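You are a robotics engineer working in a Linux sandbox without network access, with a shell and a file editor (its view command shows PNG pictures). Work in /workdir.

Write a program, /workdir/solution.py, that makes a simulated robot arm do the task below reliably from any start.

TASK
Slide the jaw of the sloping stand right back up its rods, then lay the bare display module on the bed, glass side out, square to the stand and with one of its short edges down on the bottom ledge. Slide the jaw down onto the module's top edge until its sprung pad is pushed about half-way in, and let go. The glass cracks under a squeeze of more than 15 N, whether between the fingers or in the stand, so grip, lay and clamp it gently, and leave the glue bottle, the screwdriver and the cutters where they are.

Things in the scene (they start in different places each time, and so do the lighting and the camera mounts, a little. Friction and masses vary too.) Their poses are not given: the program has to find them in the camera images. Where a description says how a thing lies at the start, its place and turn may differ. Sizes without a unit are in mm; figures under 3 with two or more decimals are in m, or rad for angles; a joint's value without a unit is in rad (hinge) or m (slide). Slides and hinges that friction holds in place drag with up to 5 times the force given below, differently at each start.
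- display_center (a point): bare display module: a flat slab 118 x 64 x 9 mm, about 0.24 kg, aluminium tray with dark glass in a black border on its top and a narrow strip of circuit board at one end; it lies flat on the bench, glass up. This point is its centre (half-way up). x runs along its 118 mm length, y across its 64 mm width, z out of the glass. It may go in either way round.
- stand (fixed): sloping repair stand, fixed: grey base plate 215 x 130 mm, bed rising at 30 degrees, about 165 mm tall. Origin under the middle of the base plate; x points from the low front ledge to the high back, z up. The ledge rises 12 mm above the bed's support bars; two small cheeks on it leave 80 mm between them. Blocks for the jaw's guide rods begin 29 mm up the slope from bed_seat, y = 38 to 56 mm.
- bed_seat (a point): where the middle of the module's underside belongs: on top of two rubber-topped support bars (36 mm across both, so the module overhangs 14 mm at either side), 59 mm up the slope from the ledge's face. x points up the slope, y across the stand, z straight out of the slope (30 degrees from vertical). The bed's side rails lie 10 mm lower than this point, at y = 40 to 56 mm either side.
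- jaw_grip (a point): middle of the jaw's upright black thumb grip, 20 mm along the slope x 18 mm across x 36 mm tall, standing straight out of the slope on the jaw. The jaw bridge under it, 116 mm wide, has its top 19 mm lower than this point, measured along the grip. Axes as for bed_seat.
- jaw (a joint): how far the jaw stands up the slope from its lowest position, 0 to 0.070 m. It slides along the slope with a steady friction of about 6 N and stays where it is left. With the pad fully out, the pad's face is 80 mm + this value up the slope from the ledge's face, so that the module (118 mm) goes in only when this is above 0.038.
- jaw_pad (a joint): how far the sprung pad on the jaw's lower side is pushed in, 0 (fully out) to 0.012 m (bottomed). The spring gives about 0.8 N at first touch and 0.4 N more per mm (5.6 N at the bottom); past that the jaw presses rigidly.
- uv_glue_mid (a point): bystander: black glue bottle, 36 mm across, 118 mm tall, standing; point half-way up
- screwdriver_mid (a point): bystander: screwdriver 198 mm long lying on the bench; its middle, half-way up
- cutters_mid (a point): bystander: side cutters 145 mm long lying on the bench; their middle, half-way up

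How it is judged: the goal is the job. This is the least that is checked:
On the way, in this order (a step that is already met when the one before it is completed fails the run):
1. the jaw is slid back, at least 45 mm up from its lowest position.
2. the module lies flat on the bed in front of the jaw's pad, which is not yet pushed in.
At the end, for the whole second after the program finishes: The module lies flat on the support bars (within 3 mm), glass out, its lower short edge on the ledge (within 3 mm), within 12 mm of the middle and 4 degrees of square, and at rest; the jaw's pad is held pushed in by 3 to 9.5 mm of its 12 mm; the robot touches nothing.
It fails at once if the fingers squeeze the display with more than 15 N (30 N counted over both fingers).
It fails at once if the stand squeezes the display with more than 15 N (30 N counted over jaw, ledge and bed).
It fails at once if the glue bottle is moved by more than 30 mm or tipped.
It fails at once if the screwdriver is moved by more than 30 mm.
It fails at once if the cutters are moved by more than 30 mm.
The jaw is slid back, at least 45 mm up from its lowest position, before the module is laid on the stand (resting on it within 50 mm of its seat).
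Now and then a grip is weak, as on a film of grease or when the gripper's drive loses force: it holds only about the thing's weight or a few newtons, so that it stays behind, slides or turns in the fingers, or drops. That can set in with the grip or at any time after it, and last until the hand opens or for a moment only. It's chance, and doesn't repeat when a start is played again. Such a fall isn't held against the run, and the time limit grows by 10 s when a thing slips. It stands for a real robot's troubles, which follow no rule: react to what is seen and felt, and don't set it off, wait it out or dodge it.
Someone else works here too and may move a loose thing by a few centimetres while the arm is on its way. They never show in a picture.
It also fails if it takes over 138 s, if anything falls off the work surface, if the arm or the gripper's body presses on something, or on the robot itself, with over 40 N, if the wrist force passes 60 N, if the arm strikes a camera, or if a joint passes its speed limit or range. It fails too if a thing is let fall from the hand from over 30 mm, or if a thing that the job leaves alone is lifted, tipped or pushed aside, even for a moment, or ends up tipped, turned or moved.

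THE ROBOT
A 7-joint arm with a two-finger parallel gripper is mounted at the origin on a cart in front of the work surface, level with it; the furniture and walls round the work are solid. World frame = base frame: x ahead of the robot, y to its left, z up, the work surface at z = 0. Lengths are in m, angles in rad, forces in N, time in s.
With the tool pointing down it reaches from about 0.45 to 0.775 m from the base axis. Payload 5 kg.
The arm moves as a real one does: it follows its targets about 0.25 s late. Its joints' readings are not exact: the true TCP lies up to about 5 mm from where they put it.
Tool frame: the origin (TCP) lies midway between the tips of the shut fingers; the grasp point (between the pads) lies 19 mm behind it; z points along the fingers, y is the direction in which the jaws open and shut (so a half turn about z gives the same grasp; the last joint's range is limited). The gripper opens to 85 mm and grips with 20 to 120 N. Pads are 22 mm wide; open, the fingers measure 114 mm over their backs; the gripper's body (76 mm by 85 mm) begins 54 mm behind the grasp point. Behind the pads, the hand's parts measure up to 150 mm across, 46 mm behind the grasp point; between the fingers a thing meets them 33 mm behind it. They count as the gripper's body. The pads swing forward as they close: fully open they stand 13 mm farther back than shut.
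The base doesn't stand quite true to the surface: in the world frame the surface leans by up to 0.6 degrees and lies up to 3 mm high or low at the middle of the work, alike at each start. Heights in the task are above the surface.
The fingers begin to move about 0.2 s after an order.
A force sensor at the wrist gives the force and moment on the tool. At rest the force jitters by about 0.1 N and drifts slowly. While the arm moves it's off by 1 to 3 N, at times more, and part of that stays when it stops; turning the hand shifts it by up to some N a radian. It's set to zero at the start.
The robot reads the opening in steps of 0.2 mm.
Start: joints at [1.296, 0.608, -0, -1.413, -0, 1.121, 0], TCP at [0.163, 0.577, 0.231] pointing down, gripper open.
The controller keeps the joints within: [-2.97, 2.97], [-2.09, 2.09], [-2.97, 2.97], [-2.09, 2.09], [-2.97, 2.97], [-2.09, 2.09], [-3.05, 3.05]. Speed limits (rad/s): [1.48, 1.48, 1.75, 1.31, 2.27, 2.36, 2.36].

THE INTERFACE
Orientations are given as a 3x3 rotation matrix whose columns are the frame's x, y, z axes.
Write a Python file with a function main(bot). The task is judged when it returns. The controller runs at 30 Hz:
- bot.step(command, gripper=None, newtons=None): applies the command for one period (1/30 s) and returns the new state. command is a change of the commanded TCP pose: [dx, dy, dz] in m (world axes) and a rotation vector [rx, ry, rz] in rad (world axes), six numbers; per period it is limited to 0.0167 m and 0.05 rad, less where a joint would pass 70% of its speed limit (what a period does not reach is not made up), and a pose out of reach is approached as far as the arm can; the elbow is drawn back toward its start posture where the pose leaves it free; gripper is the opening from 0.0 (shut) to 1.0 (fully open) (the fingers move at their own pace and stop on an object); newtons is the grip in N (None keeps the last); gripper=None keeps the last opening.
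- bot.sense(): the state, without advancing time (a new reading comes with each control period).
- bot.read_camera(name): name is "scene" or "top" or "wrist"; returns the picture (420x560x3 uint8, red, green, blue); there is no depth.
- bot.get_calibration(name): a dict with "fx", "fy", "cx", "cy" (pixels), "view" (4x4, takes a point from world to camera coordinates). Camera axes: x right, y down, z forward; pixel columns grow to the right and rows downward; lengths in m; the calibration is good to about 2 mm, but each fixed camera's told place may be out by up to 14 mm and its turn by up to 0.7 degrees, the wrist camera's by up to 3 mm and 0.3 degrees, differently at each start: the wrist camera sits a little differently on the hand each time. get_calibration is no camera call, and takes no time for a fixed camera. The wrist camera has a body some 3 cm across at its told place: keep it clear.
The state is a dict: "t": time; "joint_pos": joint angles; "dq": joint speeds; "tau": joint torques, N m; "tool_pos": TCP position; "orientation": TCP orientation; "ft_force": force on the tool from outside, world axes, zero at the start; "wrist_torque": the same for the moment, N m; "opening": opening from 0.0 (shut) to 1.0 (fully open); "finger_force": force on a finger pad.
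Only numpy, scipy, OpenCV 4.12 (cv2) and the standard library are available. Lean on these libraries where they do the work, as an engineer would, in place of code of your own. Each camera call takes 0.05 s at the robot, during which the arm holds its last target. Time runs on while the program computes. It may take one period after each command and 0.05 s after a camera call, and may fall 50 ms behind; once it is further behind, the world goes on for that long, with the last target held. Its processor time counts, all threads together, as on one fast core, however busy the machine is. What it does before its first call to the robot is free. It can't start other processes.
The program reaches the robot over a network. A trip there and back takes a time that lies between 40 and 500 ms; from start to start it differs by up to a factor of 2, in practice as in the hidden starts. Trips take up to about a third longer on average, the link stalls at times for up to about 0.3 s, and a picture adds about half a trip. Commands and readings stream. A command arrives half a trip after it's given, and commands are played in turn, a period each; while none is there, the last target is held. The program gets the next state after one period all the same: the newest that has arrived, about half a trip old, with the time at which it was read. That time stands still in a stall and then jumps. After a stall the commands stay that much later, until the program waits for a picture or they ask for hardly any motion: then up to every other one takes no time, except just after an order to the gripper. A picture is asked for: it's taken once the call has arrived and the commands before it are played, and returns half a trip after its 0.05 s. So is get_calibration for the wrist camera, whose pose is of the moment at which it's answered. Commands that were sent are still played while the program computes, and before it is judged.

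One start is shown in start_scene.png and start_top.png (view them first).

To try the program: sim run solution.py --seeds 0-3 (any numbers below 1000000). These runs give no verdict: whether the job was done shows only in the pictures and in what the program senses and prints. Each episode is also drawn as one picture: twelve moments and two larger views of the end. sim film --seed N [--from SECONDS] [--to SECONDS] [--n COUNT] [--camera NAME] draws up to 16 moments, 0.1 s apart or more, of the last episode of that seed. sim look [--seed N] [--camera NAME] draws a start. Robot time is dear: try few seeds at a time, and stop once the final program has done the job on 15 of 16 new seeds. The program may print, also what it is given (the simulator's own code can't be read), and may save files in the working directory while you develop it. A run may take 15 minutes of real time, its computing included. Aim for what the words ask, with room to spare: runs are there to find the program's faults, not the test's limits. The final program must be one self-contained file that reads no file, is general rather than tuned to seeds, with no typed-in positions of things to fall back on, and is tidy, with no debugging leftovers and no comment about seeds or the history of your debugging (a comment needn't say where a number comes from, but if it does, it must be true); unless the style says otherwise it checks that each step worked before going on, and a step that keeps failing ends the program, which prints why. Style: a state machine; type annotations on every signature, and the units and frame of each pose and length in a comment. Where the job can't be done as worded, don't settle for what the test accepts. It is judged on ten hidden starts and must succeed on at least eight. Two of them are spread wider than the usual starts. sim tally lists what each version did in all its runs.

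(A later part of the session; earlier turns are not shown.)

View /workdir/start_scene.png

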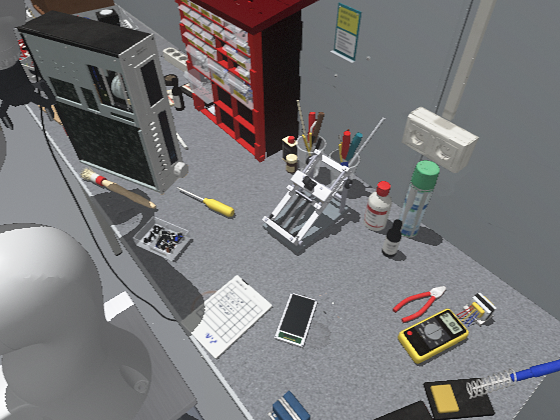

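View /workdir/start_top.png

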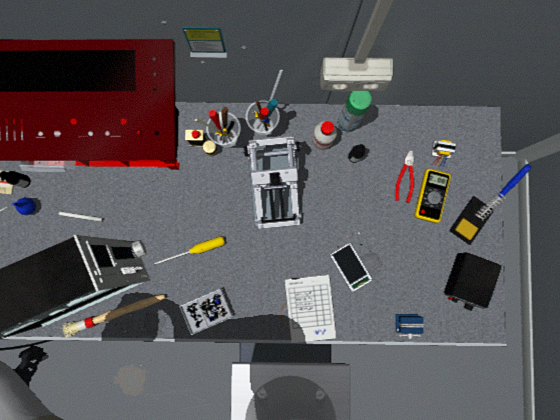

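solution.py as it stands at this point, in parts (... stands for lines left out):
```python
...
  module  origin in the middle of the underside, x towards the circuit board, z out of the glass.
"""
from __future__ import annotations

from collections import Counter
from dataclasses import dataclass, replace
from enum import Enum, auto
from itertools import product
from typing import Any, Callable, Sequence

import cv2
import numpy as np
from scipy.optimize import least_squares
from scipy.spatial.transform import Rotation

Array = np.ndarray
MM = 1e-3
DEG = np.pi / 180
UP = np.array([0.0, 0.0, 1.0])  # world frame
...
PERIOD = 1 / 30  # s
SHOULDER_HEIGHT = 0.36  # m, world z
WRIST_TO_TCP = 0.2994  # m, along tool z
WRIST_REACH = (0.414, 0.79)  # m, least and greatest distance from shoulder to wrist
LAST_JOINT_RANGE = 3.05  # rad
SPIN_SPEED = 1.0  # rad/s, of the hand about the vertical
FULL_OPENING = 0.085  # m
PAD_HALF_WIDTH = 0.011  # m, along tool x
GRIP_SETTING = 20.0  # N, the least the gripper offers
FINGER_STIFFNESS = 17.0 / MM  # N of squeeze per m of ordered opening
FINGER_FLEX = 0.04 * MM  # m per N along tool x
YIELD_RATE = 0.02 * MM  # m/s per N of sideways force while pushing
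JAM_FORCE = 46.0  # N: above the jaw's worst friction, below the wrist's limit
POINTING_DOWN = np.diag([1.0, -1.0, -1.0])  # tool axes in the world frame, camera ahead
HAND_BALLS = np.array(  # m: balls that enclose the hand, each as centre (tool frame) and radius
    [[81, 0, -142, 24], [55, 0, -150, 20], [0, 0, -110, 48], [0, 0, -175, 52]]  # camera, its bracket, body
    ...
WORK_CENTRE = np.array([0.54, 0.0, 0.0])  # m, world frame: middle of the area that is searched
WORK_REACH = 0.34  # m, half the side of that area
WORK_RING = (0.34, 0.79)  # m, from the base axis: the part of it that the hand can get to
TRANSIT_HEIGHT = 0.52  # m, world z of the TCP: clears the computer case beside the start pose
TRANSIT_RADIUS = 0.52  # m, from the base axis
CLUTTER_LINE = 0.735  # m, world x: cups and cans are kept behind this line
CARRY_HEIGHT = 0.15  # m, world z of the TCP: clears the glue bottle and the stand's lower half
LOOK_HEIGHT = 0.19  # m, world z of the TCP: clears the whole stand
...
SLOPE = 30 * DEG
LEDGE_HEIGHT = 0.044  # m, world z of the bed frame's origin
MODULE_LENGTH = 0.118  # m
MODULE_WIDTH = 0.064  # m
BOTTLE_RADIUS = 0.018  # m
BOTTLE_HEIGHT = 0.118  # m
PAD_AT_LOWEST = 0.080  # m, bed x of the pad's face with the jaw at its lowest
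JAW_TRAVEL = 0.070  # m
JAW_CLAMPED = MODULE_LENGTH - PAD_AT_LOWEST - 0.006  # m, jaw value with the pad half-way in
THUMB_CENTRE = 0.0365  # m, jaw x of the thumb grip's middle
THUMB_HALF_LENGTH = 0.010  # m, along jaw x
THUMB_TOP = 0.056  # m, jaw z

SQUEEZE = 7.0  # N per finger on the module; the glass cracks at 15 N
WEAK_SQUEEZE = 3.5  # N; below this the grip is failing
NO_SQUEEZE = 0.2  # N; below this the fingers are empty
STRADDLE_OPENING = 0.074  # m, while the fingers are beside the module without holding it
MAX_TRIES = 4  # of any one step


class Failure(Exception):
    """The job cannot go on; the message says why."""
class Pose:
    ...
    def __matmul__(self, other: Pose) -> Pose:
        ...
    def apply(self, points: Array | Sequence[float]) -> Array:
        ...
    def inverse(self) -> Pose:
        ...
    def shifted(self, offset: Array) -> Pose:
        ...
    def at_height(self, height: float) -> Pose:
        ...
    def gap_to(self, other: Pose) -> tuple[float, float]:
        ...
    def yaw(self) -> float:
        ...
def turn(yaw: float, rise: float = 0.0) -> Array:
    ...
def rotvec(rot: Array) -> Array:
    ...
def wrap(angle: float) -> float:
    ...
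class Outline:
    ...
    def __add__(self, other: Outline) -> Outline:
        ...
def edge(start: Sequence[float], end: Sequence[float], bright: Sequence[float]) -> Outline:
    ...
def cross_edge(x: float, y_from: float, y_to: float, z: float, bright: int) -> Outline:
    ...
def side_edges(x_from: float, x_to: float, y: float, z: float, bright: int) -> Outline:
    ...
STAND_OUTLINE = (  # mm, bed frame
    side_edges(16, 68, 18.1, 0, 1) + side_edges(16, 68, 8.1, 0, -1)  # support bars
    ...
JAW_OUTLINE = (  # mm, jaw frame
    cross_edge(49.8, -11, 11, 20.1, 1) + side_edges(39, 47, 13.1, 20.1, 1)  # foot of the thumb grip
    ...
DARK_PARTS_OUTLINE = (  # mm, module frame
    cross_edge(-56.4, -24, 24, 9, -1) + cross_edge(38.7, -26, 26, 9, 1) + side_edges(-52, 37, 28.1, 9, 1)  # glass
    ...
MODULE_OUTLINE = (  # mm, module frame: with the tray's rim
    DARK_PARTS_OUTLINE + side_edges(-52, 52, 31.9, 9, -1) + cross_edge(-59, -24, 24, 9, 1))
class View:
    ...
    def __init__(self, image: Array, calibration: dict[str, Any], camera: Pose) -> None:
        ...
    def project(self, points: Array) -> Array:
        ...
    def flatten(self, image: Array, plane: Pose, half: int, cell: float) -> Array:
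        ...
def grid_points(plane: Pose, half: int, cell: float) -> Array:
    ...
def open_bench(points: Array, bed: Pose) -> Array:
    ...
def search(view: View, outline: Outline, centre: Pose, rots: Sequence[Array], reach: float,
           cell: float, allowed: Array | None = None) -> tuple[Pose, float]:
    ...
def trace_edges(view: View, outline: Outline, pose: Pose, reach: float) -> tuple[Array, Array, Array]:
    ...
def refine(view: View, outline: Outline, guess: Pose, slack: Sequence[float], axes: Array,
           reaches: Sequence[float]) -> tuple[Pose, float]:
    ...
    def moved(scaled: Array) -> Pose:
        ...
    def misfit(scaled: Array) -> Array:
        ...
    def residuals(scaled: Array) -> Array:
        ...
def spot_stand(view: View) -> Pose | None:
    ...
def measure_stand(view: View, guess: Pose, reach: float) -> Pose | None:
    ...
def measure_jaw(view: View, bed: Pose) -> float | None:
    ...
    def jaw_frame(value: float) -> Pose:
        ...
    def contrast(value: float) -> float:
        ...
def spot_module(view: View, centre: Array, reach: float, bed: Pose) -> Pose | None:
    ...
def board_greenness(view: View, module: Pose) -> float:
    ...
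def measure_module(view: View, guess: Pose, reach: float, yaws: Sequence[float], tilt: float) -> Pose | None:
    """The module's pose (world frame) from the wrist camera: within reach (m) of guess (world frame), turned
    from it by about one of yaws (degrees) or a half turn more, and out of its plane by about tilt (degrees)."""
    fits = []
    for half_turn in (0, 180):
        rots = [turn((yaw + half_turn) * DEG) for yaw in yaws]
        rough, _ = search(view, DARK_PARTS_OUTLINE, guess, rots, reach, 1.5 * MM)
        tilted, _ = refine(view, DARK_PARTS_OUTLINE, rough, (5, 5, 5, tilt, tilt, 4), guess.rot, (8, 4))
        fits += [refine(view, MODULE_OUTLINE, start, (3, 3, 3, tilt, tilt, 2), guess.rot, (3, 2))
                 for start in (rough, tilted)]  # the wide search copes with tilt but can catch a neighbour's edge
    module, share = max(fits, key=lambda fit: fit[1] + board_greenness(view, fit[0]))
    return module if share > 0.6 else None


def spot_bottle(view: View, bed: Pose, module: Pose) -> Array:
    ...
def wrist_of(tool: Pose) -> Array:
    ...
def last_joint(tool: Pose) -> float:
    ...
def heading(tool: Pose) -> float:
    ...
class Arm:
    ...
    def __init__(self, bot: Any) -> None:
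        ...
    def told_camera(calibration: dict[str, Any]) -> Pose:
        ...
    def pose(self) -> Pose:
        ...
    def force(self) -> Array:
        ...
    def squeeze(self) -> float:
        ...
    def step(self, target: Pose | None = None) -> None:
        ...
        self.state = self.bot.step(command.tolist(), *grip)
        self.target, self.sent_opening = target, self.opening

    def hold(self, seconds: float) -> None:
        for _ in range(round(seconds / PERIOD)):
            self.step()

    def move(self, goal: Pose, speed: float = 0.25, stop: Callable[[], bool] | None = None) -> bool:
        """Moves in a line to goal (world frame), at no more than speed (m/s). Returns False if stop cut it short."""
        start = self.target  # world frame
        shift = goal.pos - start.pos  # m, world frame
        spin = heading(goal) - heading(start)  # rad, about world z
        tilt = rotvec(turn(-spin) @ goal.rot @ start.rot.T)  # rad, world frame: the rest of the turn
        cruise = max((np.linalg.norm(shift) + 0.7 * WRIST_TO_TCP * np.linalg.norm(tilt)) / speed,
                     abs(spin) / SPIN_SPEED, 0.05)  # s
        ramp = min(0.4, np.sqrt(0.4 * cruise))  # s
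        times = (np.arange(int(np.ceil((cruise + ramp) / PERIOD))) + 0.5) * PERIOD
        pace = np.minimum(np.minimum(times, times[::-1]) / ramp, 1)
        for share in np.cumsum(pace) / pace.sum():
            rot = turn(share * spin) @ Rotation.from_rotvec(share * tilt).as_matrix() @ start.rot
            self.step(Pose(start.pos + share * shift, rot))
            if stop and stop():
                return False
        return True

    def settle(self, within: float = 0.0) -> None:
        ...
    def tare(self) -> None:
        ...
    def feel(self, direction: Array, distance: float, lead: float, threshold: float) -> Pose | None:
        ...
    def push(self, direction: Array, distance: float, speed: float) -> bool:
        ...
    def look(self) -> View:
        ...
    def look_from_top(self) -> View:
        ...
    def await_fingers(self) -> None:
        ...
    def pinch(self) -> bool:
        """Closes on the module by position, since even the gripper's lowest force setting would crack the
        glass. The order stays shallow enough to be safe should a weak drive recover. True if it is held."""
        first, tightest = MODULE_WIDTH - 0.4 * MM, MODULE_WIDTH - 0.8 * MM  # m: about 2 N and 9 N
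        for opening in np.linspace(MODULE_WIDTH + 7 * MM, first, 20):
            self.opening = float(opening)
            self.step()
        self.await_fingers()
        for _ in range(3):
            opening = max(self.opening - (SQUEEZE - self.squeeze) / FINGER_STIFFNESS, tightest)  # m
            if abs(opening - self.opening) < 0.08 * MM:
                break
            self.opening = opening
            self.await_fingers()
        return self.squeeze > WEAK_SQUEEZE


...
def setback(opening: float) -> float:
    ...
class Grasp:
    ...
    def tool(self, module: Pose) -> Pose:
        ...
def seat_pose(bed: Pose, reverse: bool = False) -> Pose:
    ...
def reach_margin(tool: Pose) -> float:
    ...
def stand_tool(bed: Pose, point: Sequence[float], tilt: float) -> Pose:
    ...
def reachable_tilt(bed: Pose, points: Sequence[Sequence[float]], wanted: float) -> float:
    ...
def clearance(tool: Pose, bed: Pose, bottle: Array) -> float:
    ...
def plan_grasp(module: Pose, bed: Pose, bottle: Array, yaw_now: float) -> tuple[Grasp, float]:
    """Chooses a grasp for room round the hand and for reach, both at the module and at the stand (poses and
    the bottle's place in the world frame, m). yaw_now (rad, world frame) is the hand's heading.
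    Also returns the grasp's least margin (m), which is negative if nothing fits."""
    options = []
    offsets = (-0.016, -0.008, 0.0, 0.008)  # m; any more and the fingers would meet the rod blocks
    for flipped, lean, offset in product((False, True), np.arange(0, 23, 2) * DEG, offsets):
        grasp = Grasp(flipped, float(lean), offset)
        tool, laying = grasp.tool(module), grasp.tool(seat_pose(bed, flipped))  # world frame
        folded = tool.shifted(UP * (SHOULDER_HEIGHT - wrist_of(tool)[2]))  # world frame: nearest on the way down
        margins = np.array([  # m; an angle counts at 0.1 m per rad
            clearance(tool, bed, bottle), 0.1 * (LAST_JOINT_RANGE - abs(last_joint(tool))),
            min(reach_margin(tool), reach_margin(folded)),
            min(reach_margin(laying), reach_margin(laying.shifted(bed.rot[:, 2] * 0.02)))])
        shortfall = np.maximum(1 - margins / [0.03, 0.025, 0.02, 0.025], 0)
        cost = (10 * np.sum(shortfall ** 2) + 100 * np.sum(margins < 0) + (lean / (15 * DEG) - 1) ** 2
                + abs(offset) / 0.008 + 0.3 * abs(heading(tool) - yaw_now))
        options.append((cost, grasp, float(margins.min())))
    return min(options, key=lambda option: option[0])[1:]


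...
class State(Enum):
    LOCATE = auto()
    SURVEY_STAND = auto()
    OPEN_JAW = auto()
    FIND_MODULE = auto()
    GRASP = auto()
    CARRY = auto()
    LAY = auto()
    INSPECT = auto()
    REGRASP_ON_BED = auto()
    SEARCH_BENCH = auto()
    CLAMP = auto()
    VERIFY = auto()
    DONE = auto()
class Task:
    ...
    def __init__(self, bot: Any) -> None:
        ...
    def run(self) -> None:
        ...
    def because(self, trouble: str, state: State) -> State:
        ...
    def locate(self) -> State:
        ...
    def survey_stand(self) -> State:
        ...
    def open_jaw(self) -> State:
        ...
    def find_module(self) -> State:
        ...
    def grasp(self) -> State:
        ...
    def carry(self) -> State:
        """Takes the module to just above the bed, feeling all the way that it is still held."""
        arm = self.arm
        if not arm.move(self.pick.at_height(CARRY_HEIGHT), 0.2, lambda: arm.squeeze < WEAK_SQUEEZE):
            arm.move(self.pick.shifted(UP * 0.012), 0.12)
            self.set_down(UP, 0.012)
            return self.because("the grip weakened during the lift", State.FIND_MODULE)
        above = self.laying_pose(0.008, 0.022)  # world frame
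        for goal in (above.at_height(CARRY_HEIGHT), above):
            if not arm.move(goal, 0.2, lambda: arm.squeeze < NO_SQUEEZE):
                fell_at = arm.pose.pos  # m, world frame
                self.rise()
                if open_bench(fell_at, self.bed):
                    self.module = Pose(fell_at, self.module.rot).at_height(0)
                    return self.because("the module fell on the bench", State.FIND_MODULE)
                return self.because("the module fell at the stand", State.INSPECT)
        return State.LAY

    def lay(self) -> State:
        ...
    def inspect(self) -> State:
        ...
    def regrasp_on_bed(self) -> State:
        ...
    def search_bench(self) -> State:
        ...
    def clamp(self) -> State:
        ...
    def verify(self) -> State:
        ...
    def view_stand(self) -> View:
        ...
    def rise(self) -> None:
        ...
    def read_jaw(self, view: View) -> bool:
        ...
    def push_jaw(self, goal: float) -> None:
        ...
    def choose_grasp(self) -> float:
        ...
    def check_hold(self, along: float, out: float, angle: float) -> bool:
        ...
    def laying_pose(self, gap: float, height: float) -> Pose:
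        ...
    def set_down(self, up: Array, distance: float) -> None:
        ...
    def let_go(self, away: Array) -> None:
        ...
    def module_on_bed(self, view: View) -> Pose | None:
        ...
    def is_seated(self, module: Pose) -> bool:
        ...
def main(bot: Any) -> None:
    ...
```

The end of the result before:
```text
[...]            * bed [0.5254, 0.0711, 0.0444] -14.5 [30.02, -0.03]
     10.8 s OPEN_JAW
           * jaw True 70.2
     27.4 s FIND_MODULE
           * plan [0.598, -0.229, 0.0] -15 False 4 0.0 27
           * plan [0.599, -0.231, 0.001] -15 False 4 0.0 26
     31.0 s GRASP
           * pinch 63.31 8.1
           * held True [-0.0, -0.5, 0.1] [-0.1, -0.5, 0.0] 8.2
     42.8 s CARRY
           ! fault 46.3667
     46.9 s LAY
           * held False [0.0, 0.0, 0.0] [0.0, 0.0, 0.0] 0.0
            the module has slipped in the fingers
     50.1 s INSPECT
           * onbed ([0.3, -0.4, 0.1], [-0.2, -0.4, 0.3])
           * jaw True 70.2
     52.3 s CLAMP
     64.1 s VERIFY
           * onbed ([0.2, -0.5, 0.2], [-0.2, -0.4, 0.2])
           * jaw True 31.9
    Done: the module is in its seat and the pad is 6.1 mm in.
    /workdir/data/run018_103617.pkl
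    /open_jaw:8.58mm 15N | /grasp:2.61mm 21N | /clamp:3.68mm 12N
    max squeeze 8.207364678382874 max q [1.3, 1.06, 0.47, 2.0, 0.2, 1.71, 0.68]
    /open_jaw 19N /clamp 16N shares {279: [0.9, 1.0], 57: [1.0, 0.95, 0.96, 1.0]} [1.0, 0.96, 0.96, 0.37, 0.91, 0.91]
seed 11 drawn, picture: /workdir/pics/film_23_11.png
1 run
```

```bash
cd /workdir; mk(){ (cat solution.py dev/wrap.py; echo "$2"; cat dev/fault.py) > dev/f$1.py; sim run dev/f$1.py --seeds $3 > /tmp/f$1 & }
mk a "TAG='/grasp';COND=lambda s,c:s['opening']<.76;DUR=9999;LOOSE=63.7
_sm=spot_module;_k=[0]
def spot_module(*a):
    _k[0]+=1
    return None if _k[0]==2 else _sm(*a)" 12
mk b "TAG='';COND=None
_lp=Task.laying_pose;_k=[0]
def _bad(s,g,h):
    _k[0]+=1
    if _k[0]>3:return _lp(s,g,h)
    p=seat_pose(s.bed,s.plan.flipped).shifted(s.bed.rot@np.array([g+.012,.002,h]))@Pose(np.zeros(3),turn(4*DEG));return p@s.held.inverse()
Task.laying_pose=_bad" 13
wait; cat /tmp/fa /tmp/fb
```

```text
seed 12: ran (102.63 s, 1.51 s of it while the program computed)
  peaks (forces smoothed over 0.04 s; joint_speed as a share of its limit): {'wrist_N': 18.55, 'joint_speed': 0.42}
  printed:
      0.0 s LOCATE
      5.0 s SURVEY_STAND
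           * jaw True 19.1
           * bed [0.4742, 0.1036, 0.0472] 5.3 [30.08, -0.07]
      9.8 s OPEN_JAW
           * jaw True 70.1
     24.4 s FIND_MODULE
           * plan [0.487, -0.164, 0.0] 140 True 14 0.0 28
            the module is not where it was
     27.9 s SEARCH_BENCH
     31.3 s FIND_MODULE
           * plan [0.488, -0.165, 0.0] 140 True 14 0.0 28
           * plan [0.489, -0.165, 0.002] 141 True 14 0.0 28
     34.7 s GRASP
           * pinch 63.31 7.8
           ! fault 46.5167
           * held False [0.0, 0.0, 0.0] [0.0, 0.0, 0.0] 0.0
            the module slips in the fingers
     50.1 s FIND_MODULE
           * plan [0.488, -0.165, 0.003] 141 True 14 0.0 28
           * plan [0.489, -0.164, 0.002] 141 True 16 0.0 36
     52.6 s GRASP
           * pinch 63.31 7.8
           * held True [0.2, -0.5, 0.1] [-0.4, 0.4, -0.1] 7.9
     66.1 s CARRY
     70.1 s LAY
           * held True [-0.0, 0.0, 0.1] [-0.0, -0.0, -0.0] 7.9
     83.8 s INSPECT
           * onbed ([-0.4, -0.1, 0.2], [-0.1, 0.1, 0.0])
           * jaw True 70.1
     86.0 s CLAMP
     98.6 s VERIFY
           * onbed ([-0.7, -0.1, 0.1], [-0.0, 0.3, -0.0])
           * jaw True 32.0
    Done: the module is in its seat and the pad is 6.0 mm in.
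    /workdir/data/run021_259457.pkl
    /open_jaw:4.89mm 14N | /grasp:5.65mm 19N | /grasp:5.69mm 19N | /lay:1.81mm 4N | /lay:1.93mm 12N | /clamp:7.59mm 12N
    max squeeze 8.062148094177246 max q [1.3, 0.96, 0.43, 2.03, 0.21, 1.7, 0.32]
    /open_jaw 17N /clamp 16N shares {279: [0.99, 0.99], 57: [1.0, 0.98, 0.95, 1.0]} [1.0, 0.93, 0.51, 1.0, 0.93, 0.93, 0.81, 0.87, 0.95]
seed 12 drawn, picture: /workdir/pics/film_26_12.png
1 run
seed 13: ran (112.67 s, 1.89 s of it while the program computed)
  peaks (forces smoothed over 0.04 s; joint_speed as a share of its limit): {'wrist_N': 20.7, 'joint_speed': 0.43}; upsets: ['display was moved 32 mm at 8.7 s']
  printed:
      0.0 s LOCATE
      6.3 s SURVEY_STAND
           * jaw True 1.0
           * bed [0.4909, 0.0128, 0.0468] -7.1 [29.95, -0.18]
     12.0 s OPEN_JAW
           * jaw True 69.7
     29.0 s FIND_MODULE
           * plan [0.538, -0.165, 0.0] -110 False 16 0.0 44
           * plan [0.521, -0.189, 0.003] -110 False 14 0.0 35
     33.2 s GRASP
           * pinch 63.32 7.3
           * held True [-0.2, -1.2, -0.1] [0.6, -0.3, 0.0] 7.4
     48.8 s CARRY
     52.8 s LAY
           * held True [-0.1, 0.1, 0.2] [0.1, 0.3, -0.1] 7.4
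     68.6 s INSPECT
           * onbed ([8.0, 1.2, 1.0], [-0.1, -0.6, 4.1])
            the module is not in its seat
     71.2 s REGRASP_ON_BED
           * pinch 63.32 7.4
     79.1 s LAY
           * held True [-0.2, 0.0, 0.2] [-0.4, 0.1, -0.0] 7.5
     92.2 s INSPECT
           * onbed ([1.0, -0.8, 1.3], [-0.1, -0.9, 0.0])
           * jaw True 69.7
     94.9 s CLAMP
    108.3 s VERIFY
           * onbed ([0.9, -0.8, 1.2], [-0.1, -0.9, 0.0])
           * jaw True 32.1
    Done: the module is in its seat and the pad is 5.9 mm in.
    /workdir/data/run022_265925.pkl
    /open_jaw:5.92mm 14N | /grasp:5.13mm 18N | /lay:Nonemm 1N | /lay:0.77mm 2N | /lay:1.63mm 5N | /lay:0.99mm 3N | /clamp:6.48mm 12N
    max squeeze 7.688111588358879 max q [1.3, 0.92, 0.5, 2.02, 0.44, 1.7, 1.34]
    /open_jaw 21N /clamp 17N shares {279: [0.99, 0.96], 57: [0.84, 0.74, 0.74, 1.0]} [0.97, 0.85, 0.81, 0.82, 0.94, 0.93, 0.87, 0.94, 0.94]
seed 13 drawn, picture: /workdir/pics/film_27_13.png
1 run
```

```bash
cd /workdir; python3 - <<'E'
s=open('solution.py').read()
def R(a,b):
    global s
    assert a in s,a
    s=s.replace(a,b)
R("from itertools import product\n","from itertools import product\nfrom operator import itemgetter\n")
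R("key=lambda option: option[0]","key=itemgetter(0)")
R("    module, share = max(fits, key=lambda fit: fit[1] + board_greenness(view, fit[0]))\n","    module, share = fits[int(np.argmax([share + board_greenness(view, pose) for pose, share in fits]))]\n")
R('''speed: float = 0.25, stop: Callable[[], bool] | None = None) -> bool:
        """Moves in a line to goal (world frame), at no more than speed (m/s). Returns False if stop cut it short."""''','''speed: float = 0.25, least_squeeze: float | None = None) -> bool:
        """Moves in a line to goal (world frame), at no more than speed (m/s).
        Stops and returns False if the fingers' force falls below least_squeeze (N)."""''')
R("if stop and stop():","if least_squeeze is not None and self.squeeze < least_squeeze:")
R("lambda: arm.squeeze < WEAK_SQUEEZE","WEAK_SQUEEZE");R("lambda: arm.squeeze < NO_SQUEEZE","NO_SQUEEZE")
open('solution.py','w').write(s)
E
awk 'length>120{print FILENAME": "FNR}' solution.py; sed -n '1,80p;385,900p' solution.py
```

```text
"""Lays a display module in the sloping repair stand and clamps it with the stand's sprung jaw.

The top camera finds the things roughly, the wrist camera measures them, and the last
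millimetres to every contact are felt with the force sensor. Task is the state machine.

Frames (lengths in m and angles in rad, except where a comment says mm):
  world   the robot's base: x ahead, y left, z up, the bench at z = 0.
  tool    origin between the shut fingertips, z along the fingers, y along their travel,
          x towards the wrist camera.
  bed     origin in the middle of the ledge's face, level with the tops of the support bars;
          x up the slope, y across, z out of the slope.
  jaw     the bed frame moved up the slope to the face of the pad when that is fully out.
  module  origin in the middle of the underside, x towards the circuit board, z out of the glass.
"""
from __future__ import annotations

from collections import Counter
from dataclasses import dataclass, replace
from enum import Enum, auto
from itertools import product
from operator import itemgetter
from typing import Any, Callable, Sequence

import cv2
import numpy as np
from scipy.optimize import least_squares
from scipy.spatial.transform import Rotation

Array = np.ndarray
MM = 1e-3
DEG = np.pi / 180
UP = np.array([0.0, 0.0, 1.0])  # world frame

# The robot.
PERIOD = 1 / 30  # s
SHOULDER_HEIGHT = 0.36  # m, world z
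WRIST_TO_TCP = 0.2994  # m, along tool z
WRIST_REACH = (0.414, 0.79)  # m, least and greatest distance from shoulder to wrist
LAST_JOINT_RANGE = 3.05  # rad
SPIN_SPEED = 1.0  # rad/s, of the hand about the vertical
FULL_OPENING = 0.085  # m
PAD_HALF_WIDTH = 0.011  # m, along tool x
GRIP_SETTING = 20.0  # N, the least the gripper offers
FINGER_STIFFNESS = 17.0 / MM  # N of squeeze per m of ordered opening
FINGER_FLEX = 0.04 * MM  # m per N along tool x
YIELD_RATE = 0.02 * MM  # m/s per N of sideways force while pushing
JAM_FORCE = 46.0  # N: above the jaw's worst friction, below the wrist's limit
POINTING_DOWN = np.diag([1.0, -1.0, -1.0])  # tool axes in the world frame, camera ahead
HAND_BALLS = np.array(  # m: balls that enclose the hand, each as centre (tool frame) and radius
    [[81, 0, -142, 24], [55, 0, -150, 20], [0, 0, -110, 48], [0, 0, -175, 52]]  # camera, its bracket, body
    + [[x, y, z, 10] for x in (-12, 12) for y in (-64, 64) for z in (-65, -88, -110)]  # knuckles
    + [[0, y, -25, 14] for y in (-42, 42)]) * MM  # fingers

# The cell.
WORK_CENTRE = np.array([0.54, 0.0, 0.0])  # m, world frame: middle of the area that is searched
WORK_REACH = 0.34  # m, half the side of that area
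WORK_RING = (0.34, 0.79)  # m, from the base axis: the part of it that the hand can get to
TRANSIT_HEIGHT = 0.52  # m, world z of the TCP: clears the computer case beside the start pose
TRANSIT_RADIUS = 0.52  # m, from the base axis
CLUTTER_LINE = 0.735  # m, world x: cups and cans are kept behind this line
CARRY_HEIGHT = 0.15  # m, world z of the TCP: clears the glue bottle and the stand's lower half
LOOK_HEIGHT = 0.19  # m, world z of the TCP: clears the whole stand

# The things.
SLOPE = 30 * DEG
LEDGE_HEIGHT = 0.044  # m, world z of the bed frame's origin
MODULE_LENGTH = 0.118  # m
MODULE_WIDTH = 0.064  # m
BOTTLE_RADIUS = 0.018  # m
BOTTLE_HEIGHT = 0.118  # m
PAD_AT_LOWEST = 0.080  # m, bed x of the pad's face with the jaw at its lowest
JAW_TRAVEL = 0.070  # m
JAW_CLAMPED = MODULE_LENGTH - PAD_AT_LOWEST - 0.006  # m, jaw value with the pad half-way in
THUMB_CENTRE = 0.0365  # m, jaw x of the thumb grip's middle
THUMB_HALF_LENGTH = 0.010  # m, along jaw x
THUMB_TOP = 0.056  # m, jaw z

SQUEEZE = 7.0  # N per finger on the module; the glass cracks at 15 N
WEAK_SQUEEZE = 3.5  # N; below this the grip is failing
NO_SQUEEZE = 0.2  # N; below this the fingers are empty

def spot_bottle(view: View, bed: Pose, module: Pose) -> Array:
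    """Place (m, world frame) of the glue bottle from the top camera: the blackest lone spot of its size
    beside the stand and the module, whose poses (world frame) are given."""
    cell = 2.5 * MM  # m
    half = int(WORK_REACH / cell)  # cells
    plane = Pose(WORK_CENTRE + UP * BOTTLE_HEIGHT / 2, np.eye(3))  # world frame
    flat = cv2.GaussianBlur(view.flatten(view.image, plane, half, cell).max(axis=2), (0, 0), 0.8)
    core = cv2.dilate(flat, cv2.getStructuringElement(cv2.MORPH_ELLIPSE, (9, 9)))  # brightest within 10 mm
    ring = np.sort([np.roll(flat, (round(14 * np.sin(a)), round(14 * np.cos(a))), axis=(0, 1))
                    for a in np.arange(0, 360, 22.5) * DEG], axis=0)[2]  # third darkest 35 mm away
    points = grid_points(plane, half, cell)  # m, world frame
    in_module = np.abs(module.inverse().apply(points))  # m, module frame
    taken = ~open_bench(points, bed) | ((in_module[..., 0] < 0.07) & (in_module[..., 1] < 0.045))
    score = np.where(taken, 0, (ring + 10.0) / (core + 10.0))
    return points[np.unravel_index(np.argmax(cv2.GaussianBlur(score, (0, 0), 1.5)), score.shape)]


# ----------------------------------------------------------------------------- the arm

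def wrist_of(tool: Pose) -> Array:
    """The wrist's centre (m, world frame) for a tool pose (world frame)."""
    return tool.apply([0, 0, -WRIST_TO_TCP])


def last_joint(tool: Pose) -> float:
    """Roughly the last joint's angle (rad) for a tool pose (world frame)."""
    wrist = wrist_of(tool)  # m, world frame
    return wrap(np.arctan2(wrist[1], wrist[0]) - tool.yaw)


def heading(tool: Pose) -> float:
    """The tool's yaw (rad, world frame), unwrapped so that turning between two never passes the last joint's stop."""
    wrist = wrist_of(tool)  # m, world frame
    return float(np.arctan2(wrist[1], wrist[0])) - last_joint(tool)


class Arm:
    """Motion, grip and senses over a slow link. target is the pose that has been ordered so far."""

    def __init__(self, bot: Any) -> None:
        self.bot = bot
        self.state: dict[str, Any] = bot.sense()
        self.lens = bot.get_calibration("wrist")
        self.mount = self.pose.inverse() @ self.told_camera(self.lens)  # the wrist camera, tool frame
        self.target = self.pose  # world frame
        self.opening = FULL_OPENING  # m, wanted from the next step on
        self.sent_opening: float | None = None  # m
        self.force_zero = np.zeros(3)  # N, world frame

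    @staticmethod
    def told_camera(calibration: dict[str, Any]) -> Pose:
        """The camera's pose (world frame) in a calibration."""
        view = np.asarray(calibration["view"])
        return Pose(view[:3, 3], view[:3, :3]).inverse()

    @property
    def pose(self) -> Pose:
        """The tool's pose (world frame) as last read."""
        return Pose(np.array(self.state["tool_pos"]), np.array(self.state["orientation"]))

    @property
    def force(self) -> Array:
        """Force on the tool (N, world frame) since the last tare."""
        return np.array(self.state["ft_force"]) - self.force_zero

    @property
    def squeeze(self) -> float:
        """Force on a finger pad (N)."""
        return float(self.state["finger_force"])

    def step(self, target: Pose | None = None) -> None:
        """Orders target (world frame) for one period, or holds the last one."""
        target = target or self.target
        command = np.r_[target.pos - self.target.pos, rotvec(target.rot @ self.target.rot.T)]
        grip = () if self.opening == self.sent_opening else (self.opening / FULL_OPENING, GRIP_SETTING)
        self.state = self.bot.step(command.tolist(), *grip)
        self.target, self.sent_opening = target, self.opening

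    def hold(self, seconds: float) -> None:
        for _ in range(round(seconds / PERIOD)):
            self.step()

    def move(self, goal: Pose, speed: float = 0.25, least_squeeze: float | None = None) -> bool:
        """Moves in a line to goal (world frame), at no more than speed (m/s).
        Stops and returns False if the fingers' force falls below least_squeeze (N)."""
        start = self.target  # world frame
        shift = goal.pos - start.pos  # m, world frame
        spin = heading(goal) - heading(start)  # rad, about world z
        tilt = rotvec(turn(-spin) @ goal.rot @ start.rot.T)  # rad, world frame: the rest of the turn
        cruise = max((np.linalg.norm(shift) + 0.7 * WRIST_TO_TCP * np.linalg.norm(tilt)) / speed,
                     abs(spin) / SPIN_SPEED, 0.05)  # s
        ramp = min(0.4, np.sqrt(0.4 * cruise))  # s
        times = (np.arange(int(np.ceil((cruise + ramp) / PERIOD))) + 0.5) * PERIOD
        pace = np.minimum(np.minimum(times, times[::-1]) / ramp, 1)
        for share in np.cumsum(pace) / pace.sum():
            rot = turn(share * spin) @ Rotation.from_rotvec(share * tilt).as_matrix() @ start.rot
            self.step(Pose(start.pos + share * shift, rot))
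            if least_squeeze is not None and self.squeeze < least_squeeze:
                return False
        return True

    def settle(self, within: float = 0.0) -> None:
        """Holds until the readings show the arm at rest, or within the given distance (m) of its target."""
        self.hold(0.6)
        began = self.state["t"]  # s
        moved, still_at = began, self.pose  # s, world frame
        while self.state["t"] - began < 2.0:
            distance, angle = self.pose.gap_to(self.target)
            if max(distance, 0.2 * angle) < max(within, 0.2 * MM) or self.state["t"] - moved > 0.3:
                return
            self.step()
            distance, angle = self.pose.gap_to(still_at)
            if max(distance, 0.2 * angle) > 0.1 * MM:
                moved, still_at = self.state["t"], self.pose

    def tare(self) -> None:
        """Lets the arm come to rest and takes the force there as zero."""
        self.settle()
        readings = []
        for _ in range(5):
            self.step()
            readings.append(self.state["ft_force"])
        self.force_zero = np.mean(readings, axis=0)

    def feel(self, direction: Array, distance: float, lead: float, threshold: float) -> Pose | None:
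        """Creeps along direction (world frame) for up to distance (m), until a force of threshold (N) opposes
        it. The target never gets more than lead (m) ahead of the reading, which bounds the force
        however late the link is. Returns the last target (world frame) at which the tool was still free,
        without going back to it, or None if it touched nothing."""
        self.tare()
        start, origin, began = self.target, self.pose.pos, self.state["t"]  # world frame; m, world frame; s
        ordered = free = 0.0  # m, along direction
        while free < distance and self.state["t"] - began < 15:
            ordered = max(ordered, min(ordered + lead / 0.6 * PERIOD, free + lead))
            self.step(start.shifted(direction * ordered))
            if -self.force @ direction > threshold:
                return start.shifted(direction * free)
            free = float((self.pose.pos - origin) @ direction)
        return None

    def push(self, direction: Array, distance: float, speed: float) -> bool:
        """Advances by distance (m) along direction (world frame) at speed (m/s), giving way to sideways force.
        Returns False if it met a jam."""
        steps = int(np.ceil(distance / speed / PERIOD))
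        for _ in range(steps):
            sideways = self.force - direction * (self.force @ direction)  # N, world frame
            self.step(self.target.shifted(direction * distance / steps + sideways * YIELD_RATE * PERIOD))
            if np.linalg.norm(self.force) > JAM_FORCE:
                return False
        return True

    def look(self) -> View:
        """A wrist picture at rest, with the tool in free space. Takes up any motion that the controller cut off."""
        self.settle(2 * MM)
        image = self.bot.read_camera("wrist")
        self.state = self.bot.sense()
        distance, angle = self.pose.gap_to(self.target)
        if distance > 0.6 * MM or angle > 0.15 * DEG:
            self.target = self.pose
        return View(image, self.lens, self.pose @ self.mount)

    def look_from_top(self) -> View:
        calibration = self.bot.get_calibration("top")
        return View(self.bot.read_camera("top"), calibration, self.told_camera(calibration))

    def await_fingers(self) -> None:
        """Holds until the readings show the fingers at rest after the last order."""
        self.hold(0.8)
        began = changed = self.state["t"]  # s
        last = (self.state["opening"], self.squeeze)
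        while self.state["t"] - changed < 0.25 and self.state["t"] - began < 1.5:
            self.step()
            if abs(self.state["opening"] - last[0]) > 1e-3 or abs(self.squeeze - last[1]) > 0.3:
                changed, last = self.state["t"], (self.state["opening"], self.squeeze)

    def pinch(self) -> bool:
        """Closes on the module by position, since even the gripper's lowest force setting would crack the
        glass. The order stays shallow enough to be safe should a weak drive recover. True if it is held."""
        first, tightest = MODULE_WIDTH - 0.4 * MM, MODULE_WIDTH - 0.8 * MM  # m: about 2 N and 9 N
        for opening in np.linspace(MODULE_WIDTH + 7 * MM, first, 20):
            self.opening = float(opening)
            self.step()
        self.await_fingers()
        for _ in range(3):
            opening = max(self.opening - (SQUEEZE - self.squeeze) / FINGER_STIFFNESS, tightest)  # m
            if abs(opening - self.opening) < 0.08 * MM:
                break
            self.opening = opening
            self.await_fingers()
        return self.squeeze > WEAK_SQUEEZE


# ----------------------------------------------------------------------------- planning

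def setback(opening: float) -> float:
    """How far (m) the fingertips stand behind the TCP at an opening (m); the pads swing on 57.5 mm links."""
    return 0.0572 - float(np.sqrt(0.0575 ** 2 - (opening / 2 - 0.0055) ** 2))


@dataclass(frozen=True)
class Grasp:
    """A way to hold the module across its width. Leaning spares the hand part of the slope's tilt,
    which the arm could not reach at a near stand."""
    flipped: bool  # the camera is over the module's plain end, not over its board
    lean: float  # rad, of the hand towards the camera's end
    offset: float  # m, of the fingers from the module's middle towards the camera's end

    def tool(self, module: Pose) -> Pose:
        """Tool pose (world frame) for the module (world frame), with the fingertips 1 mm above its underside."""
        facing = module @ Pose(np.zeros(3), turn(np.pi * self.flipped))  # world frame
        rot = turn(0, -self.lean) @ POINTING_DOWN  # facing's frame
        rise = PAD_HALF_WIDTH * np.sin(self.lean)  # m, of the tips' middle over their low corner
        tips = np.array([self.offset - rise, 0, rise + 1 * MM])  # m, facing's frame
        return facing @ Pose(tips + rot[:, 2] * setback(MODULE_WIDTH), rot)


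def seat_pose(bed: Pose, reverse: bool = False) -> Pose:
< truncated lines 299-310 >
... frame), camera up the slope, and the
    fingers tilted by tilt (rad) from the vertical towards the slope."""
    return Pose(bed.apply(point), turn(bed.yaw, tilt) @ POINTING_DOWN)


def reachable_tilt(bed: Pose, points: Sequence[Sequence[float]], wanted: float) -> float:
    """The largest tilt (rad) up to wanted at which stand_tool reaches all the points (m, bed frame)."""
    for tilt in np.arange(wanted, 0, -DEG):
        if all(reach_margin(stand_tool(bed, point, tilt)) > 0.012 for point in points):
            return float(tilt)
    return 0.0


def clearance(tool: Pose, bed: Pose, bottle: Array) -> float:
    """Least gap (m) from the hand at tool to the stand at bed (poses in the world frame), to the glue bottle at
    bottle (m, world frame) and to the clutter. Obstacles count as upright columns."""
    tops = bed.apply([[x, y, 0.02] for x in np.arange(0, 0.22, 0.015) for y in (-0.048, 0.048)]
                     + [[0.195, y, -0.005] for y in (-0.06, 0.06)])  # m, world frame: rails and knobs
    columns = np.vstack([tops, np.r_[bottle[:2], BOTTLE_HEIGHT]])  # m, world frame
    radii = np.r_[np.full(len(tops), 0.017), BOTTLE_RADIUS]  # m
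    balls = tool.apply(HAND_BALLS[:, :3])  # m, world frame
    beside = np.linalg.norm(balls[:, None, :2] - columns[:, :2], axis=2) - radii  # m
    above = balls[:, None, 2] - columns[:, 2]  # m
    gaps = np.hypot(np.maximum(beside, 0), np.maximum(above, 0)).min(axis=1)  # m
    return float((np.minimum(gaps, CLUTTER_LINE - balls[:, 0]) - HAND_BALLS[:, 3]).min())


def plan_grasp(module: Pose, bed: Pose, bottle: Array, yaw_now: float) -> tuple[Grasp, float]:
    """Chooses a grasp for room round the hand and for reach, both at the module and at the stand (poses and
    the bottle's place in the world frame, m). yaw_now (rad, world frame) is the hand's heading.
    Also returns the grasp's least margin (m), which is negative if nothing fits."""
    options = []
    offsets = (-0.016, -0.008, 0.0, 0.008)  # m; any more and the fingers would meet the rod blocks
    for flipped, lean, offset in product((False, True), np.arange(0, 23, 2) * DEG, offsets):
        grasp = Grasp(flipped, float(lean), offset)
        tool, laying = grasp.tool(module), grasp.tool(seat_pose(bed, flipped))  # world frame
        folded = tool.shifted(UP * (SHOULDER_HEIGHT - wrist_of(tool)[2]))  # world frame: nearest on the way down
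        margins = np.array([  # m; an angle counts at 0.1 m per rad
            clearance(tool, bed, bottle), 0.1 * (LAST_JOINT_RANGE - abs(last_joint(tool))),
            min(reach_margin(tool), reach_margin(folded)),
            min(reach_margin(laying), reach_margin(laying.shifted(bed.rot[:, 2] * 0.02)))])
        shortfall = np.maximum(1 - margins / [0.03, 0.025, 0.02, 0.025], 0)
        cost = (10 * np.sum(shortfall ** 2) + 100 * np.sum(margins < 0) + (lean / (15 * DEG) - 1) ** 2
                + abs(offset) / 0.008 + 0.3 * abs(heading(tool) - yaw_now))
        options.append((cost, grasp, float(margins.min())))
    return min(options, key=itemgetter(0))[1:]


# ----------------------------------------------------------------------------- the job

class State(Enum):
    LOCATE = auto()
    SURVEY_STAND = auto()
    OPEN_JAW = auto()
    FIND_MODULE = auto()
    GRASP = auto()
    CARRY = auto()
    LAY = auto()
    INSPECT = auto()
    REGRASP_ON_BED = auto()
    SEARCH_BENCH = auto()
    CLAMP = auto()
    VERIFY = auto()
    DONE = auto()


class Task:
    """The state machine. Each state's method does one step, checks it, and returns the next state."""

    bed: Pose  # world frame
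    module: Pose  # world frame, where it last lay
    bottle: Array  # m, world frame
    jaw: float  # m, as last measured
    plan: Grasp
    pick: Pose  # world frame, the tool's pose when it took the module from the bench
    sound_hold: Pose  # tool frame, the module as the wrist camera saw it just after that
    held: Pose  # tool frame, the module as the wrist camera last saw it

    def __init__(self, bot: Any) -> None:
        self.arm = Arm(bot)
        self.trouble = "no reason noted"

    def run(self) -> None:
        steps: dict[State, Callable[[], State]] = {
            State.LOCATE: self.locate, State.SURVEY_STAND: self.survey_stand, State.OPEN_JAW: self.open_jaw,
            State.FIND_MODULE: self.find_module, State.GRASP: self.grasp, State.CARRY: self.carry,
            State.LAY: self.lay, State.INSPECT: self.inspect, State.REGRASP_ON_BED: self.regrasp_on_bed,
            State.SEARCH_BENCH: self.search_bench, State.CLAMP: self.clamp, State.VERIFY: self.verify}
        tries: Counter[State] = Counter()
        state = State.LOCATE
        while state is not State.DONE:
            tries[state] += 1
            if tries[state] > MAX_TRIES:
                raise Failure(f"{state.name} was tried {MAX_TRIES} times; last, {self.trouble}")
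            print(f"{self.arm.state['t']:5.1f} s {state.name}")
            state = steps[state]()

    def because(self, trouble: str, state: State) -> State:
        """Notes a failed check and hands over to the state that deals with it."""
        self.trouble = trouble
        print(f"        {trouble}")
        return state

    # ---- states

    def locate(self) -> State:
        """Finds the things roughly, then crosses over the computer case."""
        view = self.arm.look_from_top()
        bed = spot_stand(view)
        module = bed and spot_module(view, WORK_CENTRE, WORK_REACH, bed)
        if bed is None or module is None:
            return self.because("the top camera does not show both stand and module", State.LOCATE)
        self.bed, self.module, self.bottle = bed, module, spot_bottle(view, bed, module)

        start = self.arm.target  # world frame
        outward = start.pos[:2] / np.linalg.norm(start.pos[:2])
        self.arm.move(Pose(np.r_[outward * TRANSIT_RADIUS, TRANSIT_HEIGHT], start.rot))
        in_front = np.r_[bed.pos[:2] - 0.045, TRANSIT_HEIGHT - 0.05]  # m, world frame: away from the drawer cabinet
        self.arm.move(Pose(in_front, turn(bed.yaw) @ POINTING_DOWN), 0.35)
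        return State.SURVEY_STAND

    def survey_stand(self) -> State:
        """Measures the stand and its jaw, the second time from straight in front."""
        rough = self.bed  # world frame
        for reach in (0.06, 0.008):  # m
            view = self.view_stand()
            bed = measure_stand(view, self.bed, reach)
            if bed is None:
                return self.because("the wrist camera does not show the stand", State.SURVEY_STAND)
            self.bed = bed
        error = np.r_[(self.bed.pos - rough.pos)[:2], 0]  # m, world frame: the top camera's
        self.module, self.bottle = self.module.shifted(error), self.bottle + error
        if not self.read_jaw(view):
            return self.because("the jaw cannot be made out", State.SURVEY_STAND)
        return State.OPEN_JAW

    def open_jaw(self) -> State:
        """Pushes the jaw up to the end of its rods."""
        self.push_jaw(JAW_TRAVEL)
        if not self.read_jaw(self.view_stand()):
            return self.because("the jaw cannot be made out", State.SURVEY_STAND)
        if self.jaw < JAW_TRAVEL - 4 * MM:
            return self.because(f"the jaw is only {self.jaw / MM:.1f} mm back", State.OPEN_JAW)
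        return State.FIND_MODULE

    def find_module(self) -> State:
        """Measures the module from above, with the hand already turned for the grasp."""
        self.rise()
        self.choose_grasp()
        self.arm.move(self.plan.tool(self.module).at_height(LOOK_HEIGHT))
        view = self.arm.look()
        rough = spot_module(view, self.module.pos, 0.08, self.bed)
        module = rough and measure_module(view, rough, 0.008, range(-4, 5, 2), 0.5)
        if module is None:
            return self.because("the module is not where it was", State.SEARCH_BENCH)
        self.module = module
        if self.choose_grasp() < -4 * MM:  # more than the margins' own uncertainty
            raise Failure("no grasp of the module is within reach and clear of its neighbours")
        return State.GRASP

    def grasp(self) -> State:
        """Straddles the module, feels for the bench, pinches the module and lifts it a little."""
        arm = self.arm
        grip = self.plan.tool(self.module)  # world frame
        if arm.target.gap_to(grip.at_height(LOOK_HEIGHT))[0] > 0.015 or arm.target.gap_to(grip)[1] > 10 * DEG:
            arm.move(grip.at_height(LOOK_HEIGHT))
        arm.move(grip.shifted(UP * 0.018), 0.2)
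        module = measure_module(arm.look(), self.module, 0.012, range(-6, 7, 2), 0.5)
        if module is None or np.any(np.greater(module.gap_to(self.module), (0.008, 5 * DEG))):
            return self.because("the module has moved", State.FIND_MODULE)
        self.module = Pose(module.pos, turn(module.yaw))

        grip = self.plan.tool(self.module)
        swing = grip.rot[:, 2] * (setback(STRADDLE_OPENING) - setback(MODULE_WIDTH))  # m, world frame: tips' advance
        arm.move(grip.shifted(swing + UP * 0.018), 0.05)
        arm.move(grip.shifted(swing + UP * 0.004), 0.04)
        touch = arm.feel(-UP, 0.011, 1.3 * MM, 2.5)
        if touch is None:
            return self.because("the fingers did not find the bench", State.FIND_MODULE)
        self.pick = touch.shifted(UP * MM - swing)
        arm.step(touch)
        arm.move(self.pick, 0.03)
        if not arm.pinch():
            self.let_go(UP)
            return self.because("the fingers do not get hold of the module", State.FIND_MODULE)

        self.held = self.pick.inverse() @ self.module
        arm.move(self.pick.shifted(UP * 0.010), 0.04)
        if not self.check_hold(0.003, 0.003, 3 * DEG) or arm.squeeze < WEAK_SQUEEZE:
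            self.set_down(UP, 0.010)
            return self.because("the module slips in the fingers", State.FIND_MODULE)
        self.sound_hold = self.held
        return State.CARRY

    def carry(self) -> State:
        """Takes the module to just above the bed, feeling all the way that it is still held."""
        arm = self.arm
        if not arm.move(self.pick.at_height(CARRY_HEIGHT), 0.2, WEAK_SQUEEZE):
            arm.move(self.pick.shifted(UP * 0.012), 0.12)
            self.set_down(UP, 0.012)
            return self.because("the grip weakened during the lift", State.FIND_MODULE)
        above = self.laying_pose(0.008, 0.022)  # world frame
        for goal in (above.at_height(CARRY_HEIGHT), above):
            if not arm.move(goal, 0.2, NO_SQUEEZE):
                fell_at = arm.pose.pos  # m, world frame
                self.rise()
                if open_bench(fell_at, self.bed):
                    self.module = Pose(fell_at, self.module.rot).at_height(0)
                    return self.because("the module fell on the bench", State.FIND_MODULE)
                return self.because("the module fell at the stand", State.INSPECT)
        return State.LAY

    def lay(self) -> State:
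        """Sets the module's lower edge against the ledge, lowers it onto the bars, and lets go."""
        arm = self.arm
        up_slope, normal = self.bed.rot[:, 0], self.bed.rot[:, 2]  # world frame
        if not self.check_hold(0.012, 0.005, 8 * DEG):
            self.set_down(normal, 0.020)
            return self.because("the module has slipped in the fingers", State.INSPECT)
        arm.move(self.laying_pose(0.008, 0.010), 0.06)
        arm.move(self.laying_pose(0.002, 0.0035), 0.03)  # the bars are felt up to 2 mm higher than they are seen
        for direction, lead in ((-up_slope, 0.8 * MM), (-normal, 0.3 * MM)):  # the bars are the stiffer contact
            touch = arm.feel(direction, 0.005, lead, 1.2) if arm.squeeze > NO_SQUEEZE else None
            if touch is not None:
                arm.step(touch.shifted(-direction * 0.15 * MM))
        self.let_go(normal)
        return State.INSPECT

    def inspect(self) -> State:
        """Checks that the module lies in its seat."""
        view = self.view_stand()
        module = self.module_on_bed(view)
        if module is None:
            return self.because("the module is not on the bed", State.SEARCH_BENCH)
        self.module = module
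        if not self.is_seated(module):
            return self.because("the module is not in its seat", State.REGRASP_ON_BED)
        if not self.read_jaw(view):
            return self.because("the jaw cannot be made out", State.INSPECT)
        return State.CLAMP

    def regrasp_on_bed(self) -> State:
        """Takes hold of a module that lies askew on the bed, in the same way as it was held before."""
        arm = self.arm
        normal = self.bed.rot[:, 2]  # world frame
        flipped = bool(self.module.rot[:, 0] @ self.bed.rot[:, 0] < 0)
        half_turn = turn(np.pi * (flipped != self.plan.flipped))  # module frame
        self.held = self.sound_hold = self.sound_hold @ Pose(np.zeros(3), half_turn)
        self.plan = replace(self.plan, flipped=flipped)
        arm.opening = STRADDLE_OPENING
        arm.move((self.module @ self.held.inverse()).shifted(normal * 0.025), 0.15)
        module = measure_module(arm.look(), self.module, 0.008, range(-4, 5, 2), 4)
        if module is None or module.gap_to(self.module)[1] > np.pi / 2:
            return self.because("the module cannot be made out on the bed", State.INSPECT)
        grip = module @ self.held.inverse()  # world frame
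        if not 0.025 < self.bed.inverse().apply(grip.pos)[0] < 0.075:
            raise Failure("the module lies askew where the fingers would strike the cheeks or the rod blocks")
        arm.move(grip.shifted(normal * 0.015), 0.05)
        arm.move(grip, 0.03)
        if not arm.pinch():
            self.let_go(normal)
            return self.because("the fingers do not get hold of the module", State.INSPECT)
        arm.move(grip.shifted(normal * 0.02 + self.bed.rot[:, 0] * 0.003), 0.04)
        return State.LAY

    def search_bench(self) -> State:
        """Looks for a lost module from high up."""
        self.rise()
        centre = (self.module.pos + seat_pose(self.bed).pos) / 2  # m, world frame
        self.arm.move(Pose(np.r_[centre[:2], 0.32], turn(0, 5 * DEG) @ POINTING_DOWN))
        module = spot_module(self.arm.look(), centre, 0.25, self.bed)
        if module is None:
            return self.because("the module is not to be seen glass up on the bench", State.INSPECT)
        self.module = module
        return State.FIND_MODULE

    def clamp(self) -> State:
        """Pushes the jaw down until the pad is half-way in."""
        self.push_jaw(JAW_CLAMPED)
        return State.VERIFY

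    def verify(self) -> State:
        """Checks the finished job, with the hand clear of the stand."""
        view = self.view_stand()
        module = self.module_on_bed(view)
        if module is None or not self.is_seated(module) or not self.read_jaw(view):
            return self.because("the module is not seen in its seat under the jaw", State.VERIFY)
```

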